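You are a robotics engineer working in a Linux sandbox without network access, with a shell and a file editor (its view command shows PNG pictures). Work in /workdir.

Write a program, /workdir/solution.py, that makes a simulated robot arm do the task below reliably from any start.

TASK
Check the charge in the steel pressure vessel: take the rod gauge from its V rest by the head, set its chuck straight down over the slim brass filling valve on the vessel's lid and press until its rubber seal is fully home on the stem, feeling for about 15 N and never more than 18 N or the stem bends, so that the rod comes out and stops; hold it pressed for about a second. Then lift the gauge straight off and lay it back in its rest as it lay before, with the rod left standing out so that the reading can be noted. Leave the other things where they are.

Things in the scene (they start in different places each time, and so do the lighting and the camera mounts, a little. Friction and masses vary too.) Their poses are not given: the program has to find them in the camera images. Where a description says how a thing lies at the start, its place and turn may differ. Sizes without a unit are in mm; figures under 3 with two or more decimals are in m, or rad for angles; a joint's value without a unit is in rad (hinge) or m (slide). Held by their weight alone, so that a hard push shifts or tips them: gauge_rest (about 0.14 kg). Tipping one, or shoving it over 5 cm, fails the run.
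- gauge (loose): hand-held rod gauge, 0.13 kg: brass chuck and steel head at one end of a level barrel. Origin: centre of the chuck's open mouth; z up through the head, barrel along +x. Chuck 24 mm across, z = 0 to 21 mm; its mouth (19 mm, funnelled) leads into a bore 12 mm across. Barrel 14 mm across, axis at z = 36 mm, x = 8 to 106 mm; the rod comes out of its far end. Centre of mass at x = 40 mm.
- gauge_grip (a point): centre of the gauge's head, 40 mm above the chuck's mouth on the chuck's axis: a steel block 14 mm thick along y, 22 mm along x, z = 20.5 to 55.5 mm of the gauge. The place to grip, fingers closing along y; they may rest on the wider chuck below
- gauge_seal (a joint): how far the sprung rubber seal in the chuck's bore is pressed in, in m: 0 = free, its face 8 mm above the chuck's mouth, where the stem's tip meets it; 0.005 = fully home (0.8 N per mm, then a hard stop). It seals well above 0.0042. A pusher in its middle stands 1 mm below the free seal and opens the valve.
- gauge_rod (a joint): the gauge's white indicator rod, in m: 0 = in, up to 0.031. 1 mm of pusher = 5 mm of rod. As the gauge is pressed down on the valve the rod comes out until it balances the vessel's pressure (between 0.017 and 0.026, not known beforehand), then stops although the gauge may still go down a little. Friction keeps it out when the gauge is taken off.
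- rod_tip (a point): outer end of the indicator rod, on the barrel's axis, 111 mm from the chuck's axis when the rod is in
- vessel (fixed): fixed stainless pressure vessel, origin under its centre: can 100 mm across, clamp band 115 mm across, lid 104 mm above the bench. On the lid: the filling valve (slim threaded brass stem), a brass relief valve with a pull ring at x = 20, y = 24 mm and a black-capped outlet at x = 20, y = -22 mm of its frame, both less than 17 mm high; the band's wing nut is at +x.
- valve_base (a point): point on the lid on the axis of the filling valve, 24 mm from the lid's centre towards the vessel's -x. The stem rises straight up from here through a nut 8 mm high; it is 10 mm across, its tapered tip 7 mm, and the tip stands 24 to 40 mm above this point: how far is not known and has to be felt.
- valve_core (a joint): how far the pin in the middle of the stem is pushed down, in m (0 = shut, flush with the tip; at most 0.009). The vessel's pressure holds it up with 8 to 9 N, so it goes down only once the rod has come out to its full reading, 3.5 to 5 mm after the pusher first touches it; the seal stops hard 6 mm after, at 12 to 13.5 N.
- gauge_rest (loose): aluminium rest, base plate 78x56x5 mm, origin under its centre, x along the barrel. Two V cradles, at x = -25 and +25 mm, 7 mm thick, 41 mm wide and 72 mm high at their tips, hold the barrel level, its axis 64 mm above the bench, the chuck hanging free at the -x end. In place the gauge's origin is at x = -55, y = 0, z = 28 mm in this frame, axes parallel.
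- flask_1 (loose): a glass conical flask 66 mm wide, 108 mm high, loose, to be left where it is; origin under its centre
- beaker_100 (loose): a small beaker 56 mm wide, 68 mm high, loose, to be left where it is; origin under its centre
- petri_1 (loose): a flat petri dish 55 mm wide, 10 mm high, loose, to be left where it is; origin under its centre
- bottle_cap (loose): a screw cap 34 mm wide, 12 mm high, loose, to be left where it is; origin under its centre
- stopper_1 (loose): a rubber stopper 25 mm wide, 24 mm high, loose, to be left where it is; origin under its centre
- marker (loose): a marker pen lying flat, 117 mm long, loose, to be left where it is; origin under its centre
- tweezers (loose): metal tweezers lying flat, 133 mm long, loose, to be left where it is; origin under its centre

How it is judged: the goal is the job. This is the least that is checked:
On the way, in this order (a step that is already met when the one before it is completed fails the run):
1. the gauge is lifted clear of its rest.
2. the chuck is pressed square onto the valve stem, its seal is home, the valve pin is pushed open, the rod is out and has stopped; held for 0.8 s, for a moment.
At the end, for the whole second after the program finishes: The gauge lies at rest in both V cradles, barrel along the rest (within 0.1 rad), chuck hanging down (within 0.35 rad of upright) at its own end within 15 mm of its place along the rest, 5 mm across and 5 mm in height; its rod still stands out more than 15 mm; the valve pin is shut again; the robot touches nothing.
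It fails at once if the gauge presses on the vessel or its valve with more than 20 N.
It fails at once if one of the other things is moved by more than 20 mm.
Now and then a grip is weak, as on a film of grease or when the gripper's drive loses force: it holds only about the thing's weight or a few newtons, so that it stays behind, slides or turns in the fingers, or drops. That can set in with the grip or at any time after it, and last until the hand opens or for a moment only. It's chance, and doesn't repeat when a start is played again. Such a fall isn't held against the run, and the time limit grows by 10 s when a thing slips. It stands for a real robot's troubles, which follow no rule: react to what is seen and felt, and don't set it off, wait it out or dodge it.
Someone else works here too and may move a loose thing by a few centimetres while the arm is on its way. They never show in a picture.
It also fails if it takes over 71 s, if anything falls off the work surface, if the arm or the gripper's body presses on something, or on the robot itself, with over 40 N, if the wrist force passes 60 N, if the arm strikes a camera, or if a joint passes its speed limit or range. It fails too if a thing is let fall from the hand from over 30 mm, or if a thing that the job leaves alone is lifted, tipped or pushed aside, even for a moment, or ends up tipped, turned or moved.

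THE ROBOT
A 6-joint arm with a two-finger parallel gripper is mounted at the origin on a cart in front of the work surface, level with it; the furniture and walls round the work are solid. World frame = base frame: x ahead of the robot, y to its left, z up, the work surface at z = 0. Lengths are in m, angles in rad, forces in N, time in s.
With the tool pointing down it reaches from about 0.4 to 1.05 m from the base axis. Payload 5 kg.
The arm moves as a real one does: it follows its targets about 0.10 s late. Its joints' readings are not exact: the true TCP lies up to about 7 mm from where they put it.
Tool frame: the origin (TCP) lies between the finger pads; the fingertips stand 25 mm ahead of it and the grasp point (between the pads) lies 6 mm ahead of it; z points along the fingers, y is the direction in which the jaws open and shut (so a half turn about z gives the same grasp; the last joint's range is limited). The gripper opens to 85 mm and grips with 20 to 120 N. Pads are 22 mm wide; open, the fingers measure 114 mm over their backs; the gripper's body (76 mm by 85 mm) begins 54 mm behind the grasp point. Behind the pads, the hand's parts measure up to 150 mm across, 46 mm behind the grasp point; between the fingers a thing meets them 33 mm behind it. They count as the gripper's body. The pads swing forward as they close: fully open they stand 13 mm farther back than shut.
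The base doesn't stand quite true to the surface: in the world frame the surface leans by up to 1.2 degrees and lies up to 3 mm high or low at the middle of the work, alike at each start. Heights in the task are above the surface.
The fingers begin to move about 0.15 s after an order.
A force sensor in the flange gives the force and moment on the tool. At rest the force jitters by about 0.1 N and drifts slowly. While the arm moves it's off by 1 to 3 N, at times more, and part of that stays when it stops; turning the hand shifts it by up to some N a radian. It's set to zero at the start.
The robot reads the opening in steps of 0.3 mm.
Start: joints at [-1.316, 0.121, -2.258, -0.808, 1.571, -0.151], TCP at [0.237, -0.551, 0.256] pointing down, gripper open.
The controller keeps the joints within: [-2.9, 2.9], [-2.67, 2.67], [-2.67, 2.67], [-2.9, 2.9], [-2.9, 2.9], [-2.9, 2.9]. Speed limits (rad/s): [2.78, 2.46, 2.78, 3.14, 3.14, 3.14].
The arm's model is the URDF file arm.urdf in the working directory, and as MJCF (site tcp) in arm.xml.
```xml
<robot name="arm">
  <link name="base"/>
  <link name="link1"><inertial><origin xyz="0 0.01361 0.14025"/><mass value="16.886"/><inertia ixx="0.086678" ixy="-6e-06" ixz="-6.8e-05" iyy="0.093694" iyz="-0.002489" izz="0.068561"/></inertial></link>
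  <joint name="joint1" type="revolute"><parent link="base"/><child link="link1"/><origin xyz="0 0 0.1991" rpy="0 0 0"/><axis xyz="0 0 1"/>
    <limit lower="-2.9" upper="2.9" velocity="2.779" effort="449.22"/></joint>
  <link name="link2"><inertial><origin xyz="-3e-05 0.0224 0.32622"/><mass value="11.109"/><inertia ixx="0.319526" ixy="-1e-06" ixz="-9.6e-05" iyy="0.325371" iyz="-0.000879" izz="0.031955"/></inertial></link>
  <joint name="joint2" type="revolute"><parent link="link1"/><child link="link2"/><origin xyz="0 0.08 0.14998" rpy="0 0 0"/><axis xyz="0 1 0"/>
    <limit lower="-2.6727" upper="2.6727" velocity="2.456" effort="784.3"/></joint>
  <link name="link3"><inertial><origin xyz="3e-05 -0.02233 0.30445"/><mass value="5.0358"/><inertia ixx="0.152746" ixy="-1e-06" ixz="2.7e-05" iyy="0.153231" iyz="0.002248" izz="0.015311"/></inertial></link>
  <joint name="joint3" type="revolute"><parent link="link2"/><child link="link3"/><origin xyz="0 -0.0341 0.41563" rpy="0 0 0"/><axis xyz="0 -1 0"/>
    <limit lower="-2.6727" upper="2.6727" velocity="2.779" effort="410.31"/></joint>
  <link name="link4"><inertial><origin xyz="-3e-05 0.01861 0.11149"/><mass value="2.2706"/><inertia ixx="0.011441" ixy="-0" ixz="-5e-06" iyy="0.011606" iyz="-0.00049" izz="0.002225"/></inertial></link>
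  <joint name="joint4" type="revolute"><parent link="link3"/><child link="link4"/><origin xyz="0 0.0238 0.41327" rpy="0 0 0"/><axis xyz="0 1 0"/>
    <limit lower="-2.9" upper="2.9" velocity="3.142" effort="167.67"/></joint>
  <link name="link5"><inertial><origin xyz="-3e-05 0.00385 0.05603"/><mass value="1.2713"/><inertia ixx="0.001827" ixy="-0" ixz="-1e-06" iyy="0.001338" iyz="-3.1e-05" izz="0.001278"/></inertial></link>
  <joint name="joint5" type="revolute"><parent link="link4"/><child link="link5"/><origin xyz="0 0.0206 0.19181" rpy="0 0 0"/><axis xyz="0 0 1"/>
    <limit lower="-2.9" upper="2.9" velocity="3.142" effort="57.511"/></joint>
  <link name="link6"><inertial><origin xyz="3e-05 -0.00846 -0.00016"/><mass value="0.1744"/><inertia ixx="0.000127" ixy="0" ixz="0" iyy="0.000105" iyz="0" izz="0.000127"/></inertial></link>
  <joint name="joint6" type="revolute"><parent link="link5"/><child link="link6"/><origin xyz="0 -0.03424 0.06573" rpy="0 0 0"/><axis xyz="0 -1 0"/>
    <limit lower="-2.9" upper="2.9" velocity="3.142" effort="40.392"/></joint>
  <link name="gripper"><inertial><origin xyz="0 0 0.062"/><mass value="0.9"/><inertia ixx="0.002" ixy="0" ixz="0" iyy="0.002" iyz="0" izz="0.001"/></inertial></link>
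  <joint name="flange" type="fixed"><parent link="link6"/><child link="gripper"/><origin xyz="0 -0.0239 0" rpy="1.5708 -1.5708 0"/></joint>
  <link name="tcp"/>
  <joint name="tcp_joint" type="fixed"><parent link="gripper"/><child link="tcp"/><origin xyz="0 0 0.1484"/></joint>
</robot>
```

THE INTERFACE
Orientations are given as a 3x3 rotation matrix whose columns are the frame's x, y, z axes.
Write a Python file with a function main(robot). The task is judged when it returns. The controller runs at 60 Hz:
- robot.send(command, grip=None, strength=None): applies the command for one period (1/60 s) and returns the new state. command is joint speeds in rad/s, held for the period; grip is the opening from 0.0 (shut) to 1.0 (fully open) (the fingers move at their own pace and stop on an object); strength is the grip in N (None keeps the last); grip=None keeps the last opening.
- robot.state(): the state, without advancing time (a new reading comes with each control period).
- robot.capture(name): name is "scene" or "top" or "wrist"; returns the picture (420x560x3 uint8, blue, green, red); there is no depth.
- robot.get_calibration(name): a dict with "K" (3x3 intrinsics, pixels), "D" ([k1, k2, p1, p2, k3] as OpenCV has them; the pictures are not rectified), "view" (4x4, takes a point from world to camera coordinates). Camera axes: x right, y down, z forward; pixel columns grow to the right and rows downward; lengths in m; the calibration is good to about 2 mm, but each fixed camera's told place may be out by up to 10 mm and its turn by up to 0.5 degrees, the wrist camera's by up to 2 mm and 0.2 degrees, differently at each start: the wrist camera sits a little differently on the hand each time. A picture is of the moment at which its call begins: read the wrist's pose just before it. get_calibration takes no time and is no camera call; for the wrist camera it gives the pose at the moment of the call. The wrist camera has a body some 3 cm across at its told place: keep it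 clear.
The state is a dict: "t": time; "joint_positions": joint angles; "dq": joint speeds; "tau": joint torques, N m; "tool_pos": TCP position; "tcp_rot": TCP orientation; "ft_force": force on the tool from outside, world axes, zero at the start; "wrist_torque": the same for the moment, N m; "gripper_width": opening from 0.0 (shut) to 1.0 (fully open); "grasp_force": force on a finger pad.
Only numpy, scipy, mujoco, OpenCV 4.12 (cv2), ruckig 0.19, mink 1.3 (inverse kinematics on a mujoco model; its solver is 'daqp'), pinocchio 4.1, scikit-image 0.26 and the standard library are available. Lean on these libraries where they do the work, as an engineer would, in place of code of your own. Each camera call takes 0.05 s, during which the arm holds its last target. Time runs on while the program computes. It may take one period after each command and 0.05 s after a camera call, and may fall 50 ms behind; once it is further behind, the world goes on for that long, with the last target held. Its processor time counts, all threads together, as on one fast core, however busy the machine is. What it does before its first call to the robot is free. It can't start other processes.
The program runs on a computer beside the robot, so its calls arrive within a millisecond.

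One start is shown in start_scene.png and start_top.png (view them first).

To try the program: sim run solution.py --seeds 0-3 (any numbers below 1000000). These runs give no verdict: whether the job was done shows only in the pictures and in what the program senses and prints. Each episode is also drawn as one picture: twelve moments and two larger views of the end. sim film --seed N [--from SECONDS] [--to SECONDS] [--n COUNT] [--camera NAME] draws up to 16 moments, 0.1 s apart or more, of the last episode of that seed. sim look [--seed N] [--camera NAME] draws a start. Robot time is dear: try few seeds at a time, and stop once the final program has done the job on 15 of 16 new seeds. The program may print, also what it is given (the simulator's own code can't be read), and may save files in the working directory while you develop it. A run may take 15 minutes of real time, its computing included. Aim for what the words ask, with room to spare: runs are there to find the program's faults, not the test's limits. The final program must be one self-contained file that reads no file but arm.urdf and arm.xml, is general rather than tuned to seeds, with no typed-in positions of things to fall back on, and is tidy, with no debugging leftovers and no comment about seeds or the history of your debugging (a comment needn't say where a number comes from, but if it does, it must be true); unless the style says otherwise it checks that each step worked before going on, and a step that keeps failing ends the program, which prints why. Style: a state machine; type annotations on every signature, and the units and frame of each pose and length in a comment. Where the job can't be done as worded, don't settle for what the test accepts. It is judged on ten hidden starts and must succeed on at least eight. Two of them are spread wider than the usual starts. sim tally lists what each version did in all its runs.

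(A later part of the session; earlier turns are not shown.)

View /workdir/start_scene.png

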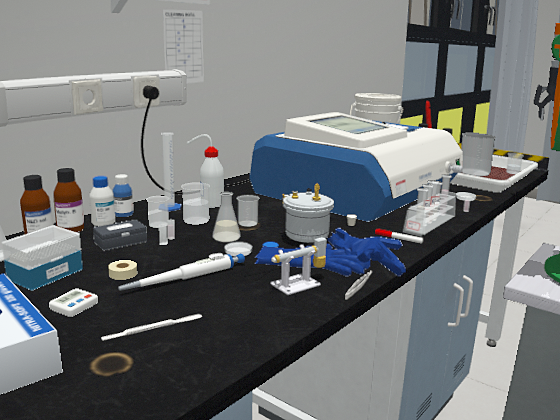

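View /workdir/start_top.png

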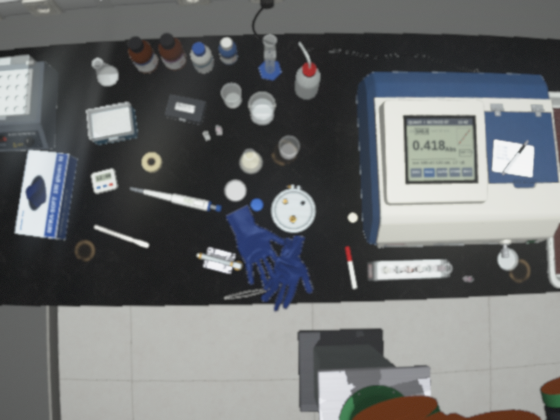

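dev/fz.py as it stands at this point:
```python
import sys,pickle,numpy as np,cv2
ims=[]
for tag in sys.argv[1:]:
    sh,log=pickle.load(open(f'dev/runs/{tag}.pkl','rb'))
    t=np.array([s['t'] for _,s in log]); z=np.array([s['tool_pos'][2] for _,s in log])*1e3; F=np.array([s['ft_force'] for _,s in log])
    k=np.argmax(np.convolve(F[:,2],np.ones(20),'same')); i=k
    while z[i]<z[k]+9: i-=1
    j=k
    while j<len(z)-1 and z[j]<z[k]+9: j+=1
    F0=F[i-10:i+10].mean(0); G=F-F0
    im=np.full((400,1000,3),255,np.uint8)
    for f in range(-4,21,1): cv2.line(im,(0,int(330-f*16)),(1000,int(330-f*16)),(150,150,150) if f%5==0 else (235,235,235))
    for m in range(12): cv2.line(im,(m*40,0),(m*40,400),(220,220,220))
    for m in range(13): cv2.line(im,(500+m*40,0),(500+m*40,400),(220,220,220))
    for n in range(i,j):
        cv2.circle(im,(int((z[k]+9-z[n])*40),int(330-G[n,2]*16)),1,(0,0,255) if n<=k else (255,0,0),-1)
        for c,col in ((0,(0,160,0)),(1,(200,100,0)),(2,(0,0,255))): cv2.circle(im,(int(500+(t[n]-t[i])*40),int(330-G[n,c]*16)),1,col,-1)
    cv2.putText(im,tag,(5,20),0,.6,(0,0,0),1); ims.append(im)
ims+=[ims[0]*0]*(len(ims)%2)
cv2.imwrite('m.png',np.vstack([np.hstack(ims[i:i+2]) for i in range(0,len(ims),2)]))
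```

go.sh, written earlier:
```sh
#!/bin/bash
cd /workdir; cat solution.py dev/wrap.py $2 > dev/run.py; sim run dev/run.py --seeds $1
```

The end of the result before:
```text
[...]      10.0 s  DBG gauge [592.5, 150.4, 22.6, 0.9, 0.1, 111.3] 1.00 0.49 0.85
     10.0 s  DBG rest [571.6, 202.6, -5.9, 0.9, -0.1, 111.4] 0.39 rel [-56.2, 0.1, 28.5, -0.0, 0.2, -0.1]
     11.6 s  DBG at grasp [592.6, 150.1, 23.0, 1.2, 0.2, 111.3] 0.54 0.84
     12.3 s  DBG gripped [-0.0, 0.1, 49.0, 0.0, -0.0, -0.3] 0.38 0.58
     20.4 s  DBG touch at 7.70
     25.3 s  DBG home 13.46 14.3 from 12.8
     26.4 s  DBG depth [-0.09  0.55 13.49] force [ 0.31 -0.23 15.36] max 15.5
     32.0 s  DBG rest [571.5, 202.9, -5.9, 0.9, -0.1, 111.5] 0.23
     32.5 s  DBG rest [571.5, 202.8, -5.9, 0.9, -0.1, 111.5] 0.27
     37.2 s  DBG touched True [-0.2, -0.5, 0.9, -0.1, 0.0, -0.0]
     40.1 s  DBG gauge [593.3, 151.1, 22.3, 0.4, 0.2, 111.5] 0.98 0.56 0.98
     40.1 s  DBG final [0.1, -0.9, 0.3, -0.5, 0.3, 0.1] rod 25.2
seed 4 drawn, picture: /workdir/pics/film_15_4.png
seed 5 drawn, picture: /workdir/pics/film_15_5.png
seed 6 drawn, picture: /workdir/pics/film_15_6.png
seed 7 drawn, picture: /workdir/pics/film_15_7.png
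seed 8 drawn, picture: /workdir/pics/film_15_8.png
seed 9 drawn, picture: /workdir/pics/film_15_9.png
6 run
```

```bash
cd /workdir; python - <<'E'
import pickle,numpy as np,cv2
ims=[]
for tag,ts in (('5897',(6.0,7.9,10,32.0)),('5132',(7.6,9.8,31.2,38.9)),('8575',(7.9,10.2,32.5,40.1))):
    sh,log=pickle.load(open(f'dev/runs/{tag}.pkl','rb')); 
    ims.append(np.hstack([min(sh,key=lambda s:abs(s['st']['t']-t+.05))['im'] for t in ts]))
cv2.imwrite('m2.png',np.vstack(ims))
E
python dev/fz.py 6858 8575 0907 1161 5132 5897
```

View /workdir/m2.png

View /workdir/m.png

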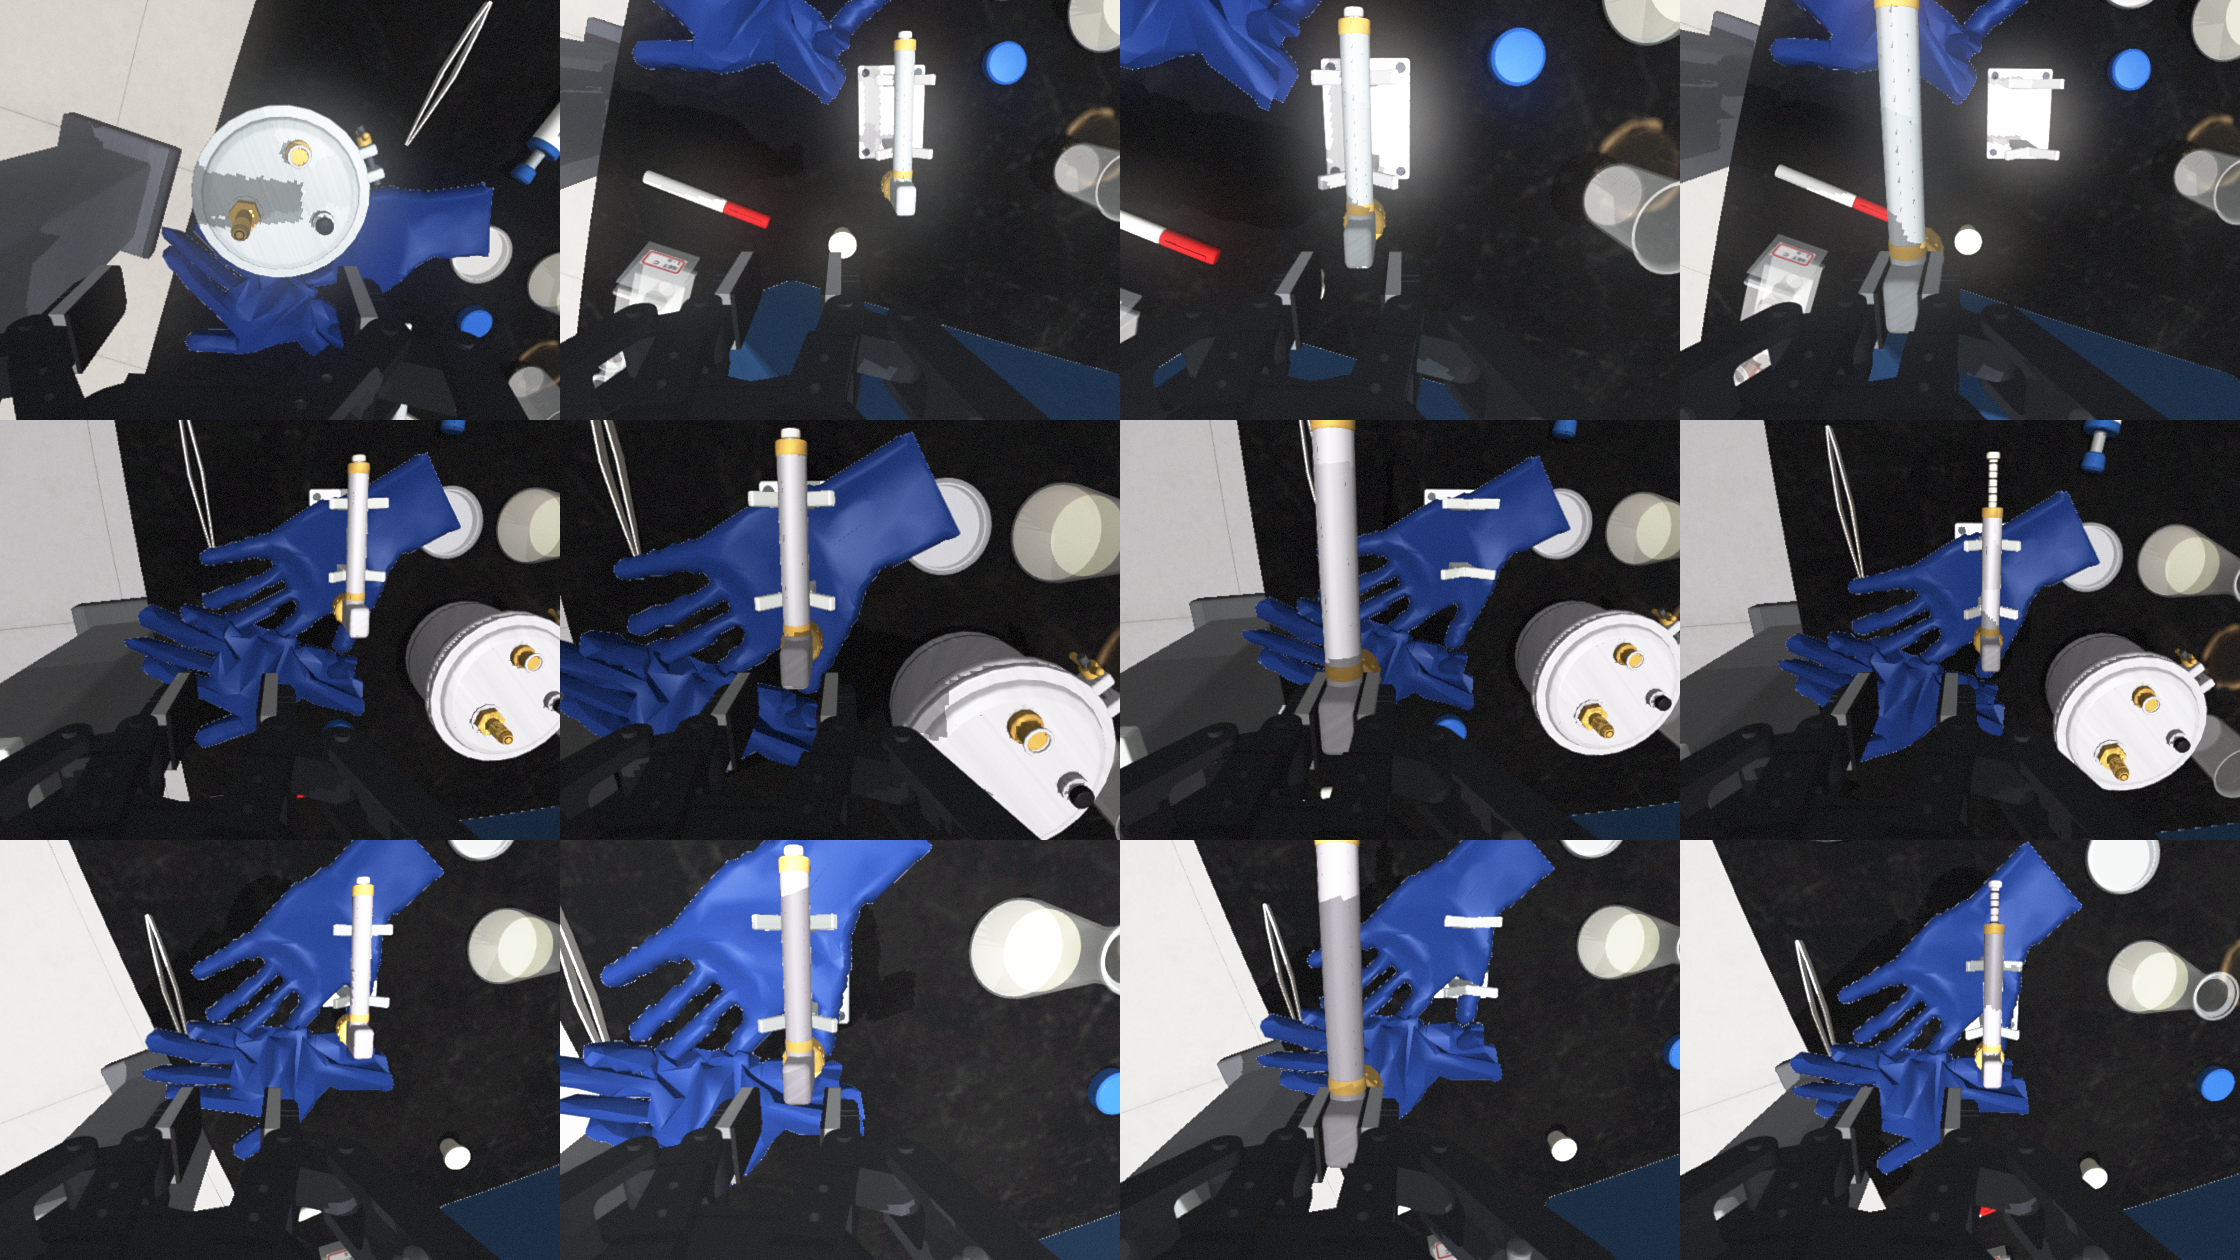

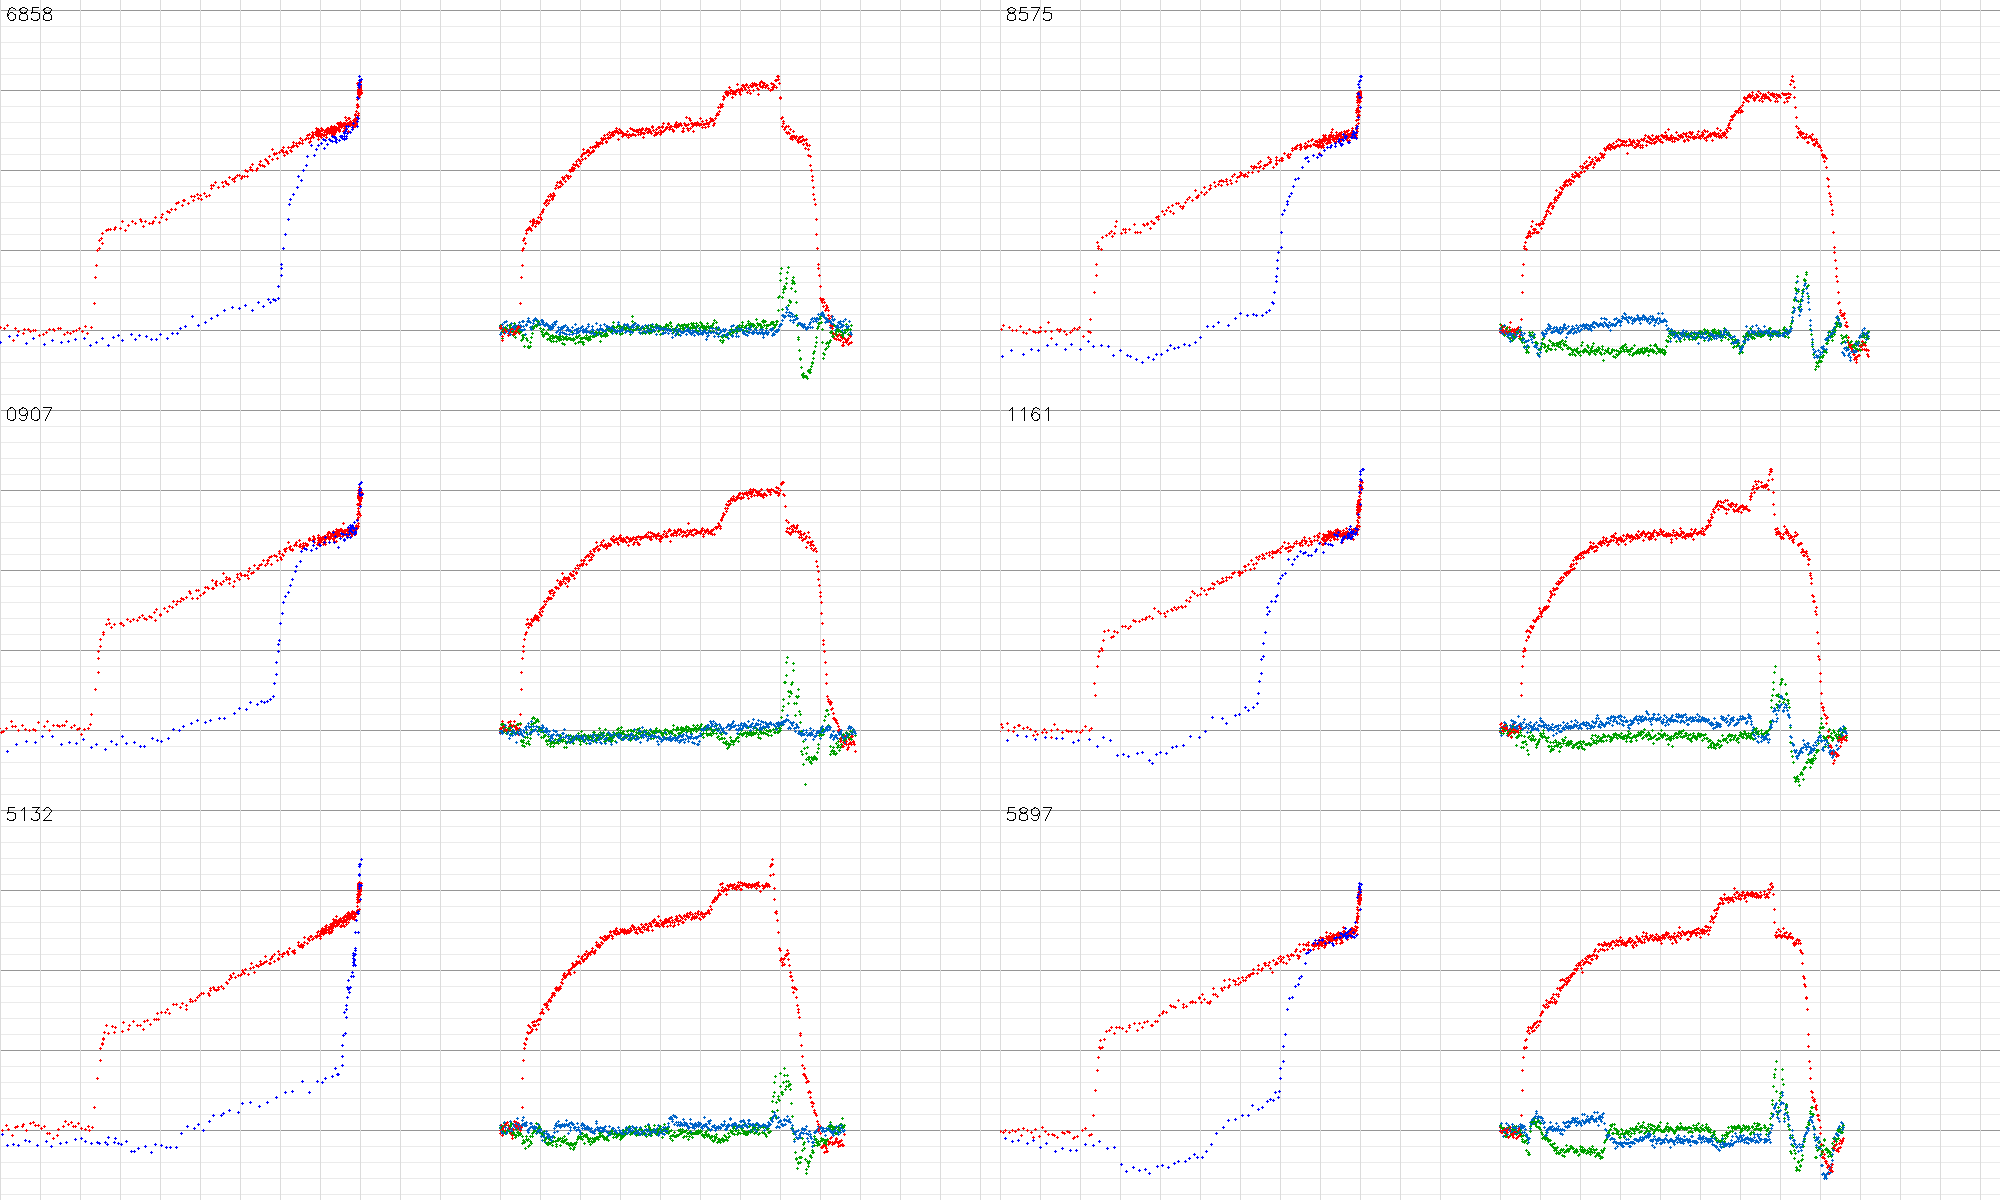

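```bash
cd /workdir; cat > dev/h_probe.py <<'E'

def _hack(job):
    arm=job.arm
    def rel(): return apply(inverse(arm.pose@job.held),job.tip)
    def press():
        job.tare=arm.hold(.25); R=job.rest[:3,:3]
        while job.slide(.003 if job.depth()>.004 else .005)<2: pass
        r0=rel(); print('touch',np.round(r0*1e3,2)); d0=r0[2]-.0008
        def steer(goal,v):
            e=rel()-goal; w=4*e; n=np.linalg.norm(w[:2]); w[:2]*=min(1,v/(n+1e-9))
            arm.step(shift(*(R@w*PERIOD))@arm.target)
        arm.step(shift(0,0,.001)@arm.target)
        for _ in range(30): steer(np.array([0,0,d0]),.004)
        out=[]
        for ang in (0,180,90,270,0,180,90,270):
            u=np.array([np.cos(np.radians(ang)),np.sin(np.radians(ang)),0]); t0=arm.time
            while (R.T@(arm.force-job.tare))@u<1.2 and arm.time<t0+3:
                r=rel(); steer(u*(r@u+.001)+[0,0,d0],.004)
            print(ang,np.round(rel()*1e3,2),np.round(R.T@(arm.force-job.tare),1),round(arm.time-t0,2)); out.append(rel())
            if ang in(180,270):
                for _ in range(30): steer(np.array([0,0,d0]),.006)
        out=np.array(out)*1e3; print('centre',((out[0]+out[1])[0]/2).round(2),((out[2]+out[3])[1]/2).round(2),'|',((out[4]+out[5])[0]/2).round(2),((out[6]+out[7])[1]/2).round(2))
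        raise Failure('probe only')
    job.press=press
E
cp -r dev/runs dev/runs_a; dev/go.sh 7-9 dev/h_probe.py | grep -v '  [A-Z_]*$'
```

```text
seed 7: ran (18.7 s, 0.13 s of it while the program computed)
  peaks (forces smoothed over 0.04 s; joint_speed as a share of its limit): {'wrist_N': 2.34, 'joint_speed': 0.74}
  printed:
    tag 1161
      0.0 s  DBG cam [ 0.2 -0.5 -0.3]
      0.1 s  DBG [525.2, 326.5, 0.0, 0.0, 0.0, -40.0] 0.88 [651.2, 245.5, 0.0, 0.0, 0.0, 105.0] 0.96
      6.0 s  DBG tip [500.5 340.5 130.6] miss 0.41 off [ 1.4 -0.8 26.6] 0.96
      7.5 s  DBG gauge [645.1, 245.2, 21.0, 0.4, 0.5, 106.9] 0.96 0.61 0.99
      9.7 s  DBG gauge [645.2, 244.8, 20.9, 0.9, 0.5, 107.0] 0.99 0.60 0.94
      9.7 s  DBG rest [628.4, 297.5, -8.3, 1.0, 0.3, 107.0] 0.99 rel [-55.4, -0.1, 28.9, -0.1, 0.2, -0.0]
     11.2 s  DBG at grasp [645.3, 244.7, 21.6, 1.2, 0.7, 107.0] 0.60 0.89
     11.9 s  DBG gripped [-0.0, 0.1, 48.7, 0.0, -0.1, -0.3] 0.44 0.65
     16.7 s  DBG held [-4.4, -0.0, 50.5, 0.0, -5.9, -0.2] 0.65 0.61 w 12.6 g 84
    Stopped: the gauge slipped
seed 8: ran (41.45 s, 0.13 s of it while the program computed)
  peaks (forces smoothed over 0.04 s; joint_speed as a share of its limit): {'wrist_N': 13.19, 'joint_speed': 0.65}
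  printed:
    tag 5132
      0.0 s  DBG cam [-0.1 -0.6 -0.3]
      0.1 s  DBG [618.3, 229.9, 0.0, 0.0, 0.0, 40.0] 0.86 [516.3, 289.9, 0.0, 0.0, 0.0, 85.0] 0.93
      6.0 s  DBG tip [596.8 220.2 126.2] miss 0.24 off [-1.  -1.2 22.2] 0.99
      7.6 s  DBG gauge [512.6, 290.2, 21.9, 0.2, 0.4, 86.2] 0.96 0.82 0.87
      9.8 s  DBG gauge [512.2, 290.2, 22.2, 0.7, 0.4, 86.2] 0.98 0.81 0.86
      9.8 s  DBG rest [515.5, 345.0, -6.5, 0.7, 0.5, 86.2] 0.39 rel [-55.1, -0.0, 28.3, 0.0, -0.2, -0.0]
     11.4 s  DBG at grasp [512.2, 290.2, 22.6, 1.0, 0.5, 86.2] 0.79 0.79
     12.1 s  DBG gripped [-0.2, -0.0, 49.1, 0.0, -0.1, -0.1] 0.64 0.58
     12.9 s  DBG held [-3.4, -0.0, 51.4, 0.0, -4.9, 0.1] 0.66 0.59 w 12.6 g 84
     12.9 s  the gauge stayed behind or turned: setting it down to grip it anew
     16.2 s  DBG gauge [512.7, 289.6, 22.0, -0.3, 0.4, 85.5] 0.96 0.83 0.85
     18.4 s  DBG gauge [512.2, 289.6, 22.3, 0.2, 0.5, 85.4] 0.96 0.82 0.88
     18.4 s  DBG rest [516.0, 344.7, -6.5, 0.7, 0.6, 85.5] 0.41 rel [-55.5, -0.3, 28.2, -0.4, -0.1, -0.0]
     20.0 s  DBG at grasp [512.2, 289.6, 22.7, 0.5, 0.6, 85.4] 0.78 0.77
     20.7 s  DBG gripped [-0.3, -0.0, 49.2, 0.0, -0.1, -0.1] 0.65 0.60
    touch [0.26 0.28 7.71]
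    0 [ 2.97 -0.04  6.8 ] [ 1.3 -0.  -0.2] 1.03
    180 [-1.98  0.08  6.53] [-1.5 -0.6  0.7] 1.55
    90 [-0.09  2.    7.8 ] [-0.1  1.3  3.1] 0.83
    270 [-0.11 -1.73  7.11] [-0.4 -1.3 -0.2] 1.25
    0 [ 2.97 -0.12  6.9 ] [1.3 0.3 0. ] 0.88
    180 [-1.6   0.23  6.81] [-1.3  0.2  0.1] 1.38
    90 [-0.12  2.03  7.88] [-0.3  1.4  4.1] 0.82
    270 [-0.29 -1.86  6.96] [-0.8 -1.2 -0.5] 1.28
    centre 0.5 0.14 | 0.68 0.09
    Stopped: probe only
seed 9: ran (33.65 s, 0.17 s of it while the program computed)
  peaks (forces smoothed over 0.04 s; joint_speed as a share of its limit): {'wrist_N': 8.87, 'joint_speed': 0.79}
  printed:
    tag 5897
      0.0 s  DBG cam [ 0.2  0.8 -0.1]
      0.1 s  DBG [415.9, 361.8, 0.0, 0.0, 0.0, 40.0] 0.80 [607.9, 154.8, 0.0, 0.0, 0.0, 110.0] 0.96
      6.0 s  DBG tip [384.2 341.4 138.6] miss 0.30 off [-0.7  0.  34.6] 0.80
      7.9 s  DBG gauge [592.5, 151.0, 22.6, 0.2, 0.3, 111.2] 0.95 0.56 0.97
     10.1 s  DBG gauge [592.5, 150.4, 22.5, 0.9, 0.1, 111.3] 1.00 0.49 0.86
     10.1 s  DBG rest [571.6, 202.6, -5.8, 0.9, -0.1, 111.4] 0.40 rel [-56.1, 0.1, 28.5, -0.0, 0.2, -0.1]
     11.7 s  DBG at grasp [592.6, 150.1, 23.0, 1.1, 0.2, 111.3] 0.54 0.84
     12.3 s  DBG gripped [-0.1, 0.1, 48.9, 0.0, -0.1, -0.3] 0.37 0.56
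    touch [0.01 0.19 7.61]
    0 [ 3.16 -0.15  6.58] [ 1.3 -0.5  0.7] 1.07
    180 [-1.51  0.34  7.08] [-1.4 -0.8  1.1] 1.53
    90 [-0.19  2.41  6.94] [0.1 1.4 0.3] 0.77
    270 [-0.25 -1.58  6.94] [ 0.2 -1.2  0.5] 1.28
    0 [ 2.81 -0.39  6.98] [ 1.4 -0.   0.3] 0.83
    180 [-1.54  0.17  6.7 ] [-1.3  0.3 -0.3] 1.33
    90 [-0.32  3.06  5.86] [-0.3  1.4 -0. ] 1.02
    270 [ 0.45 -1.67  7.27] [ 0.3 -1.3 -0. ] 1.42
    centre 0.82 0.42 | 0.63 0.7
    Stopped: probe only
seed 7 drawn, picture: /workdir/pics/film_18_7.png
seed 8 drawn, picture: /workdir/pics/film_18_8.png
seed 9 drawn, picture: /workdir/pics/film_18_9.png
3 run
```

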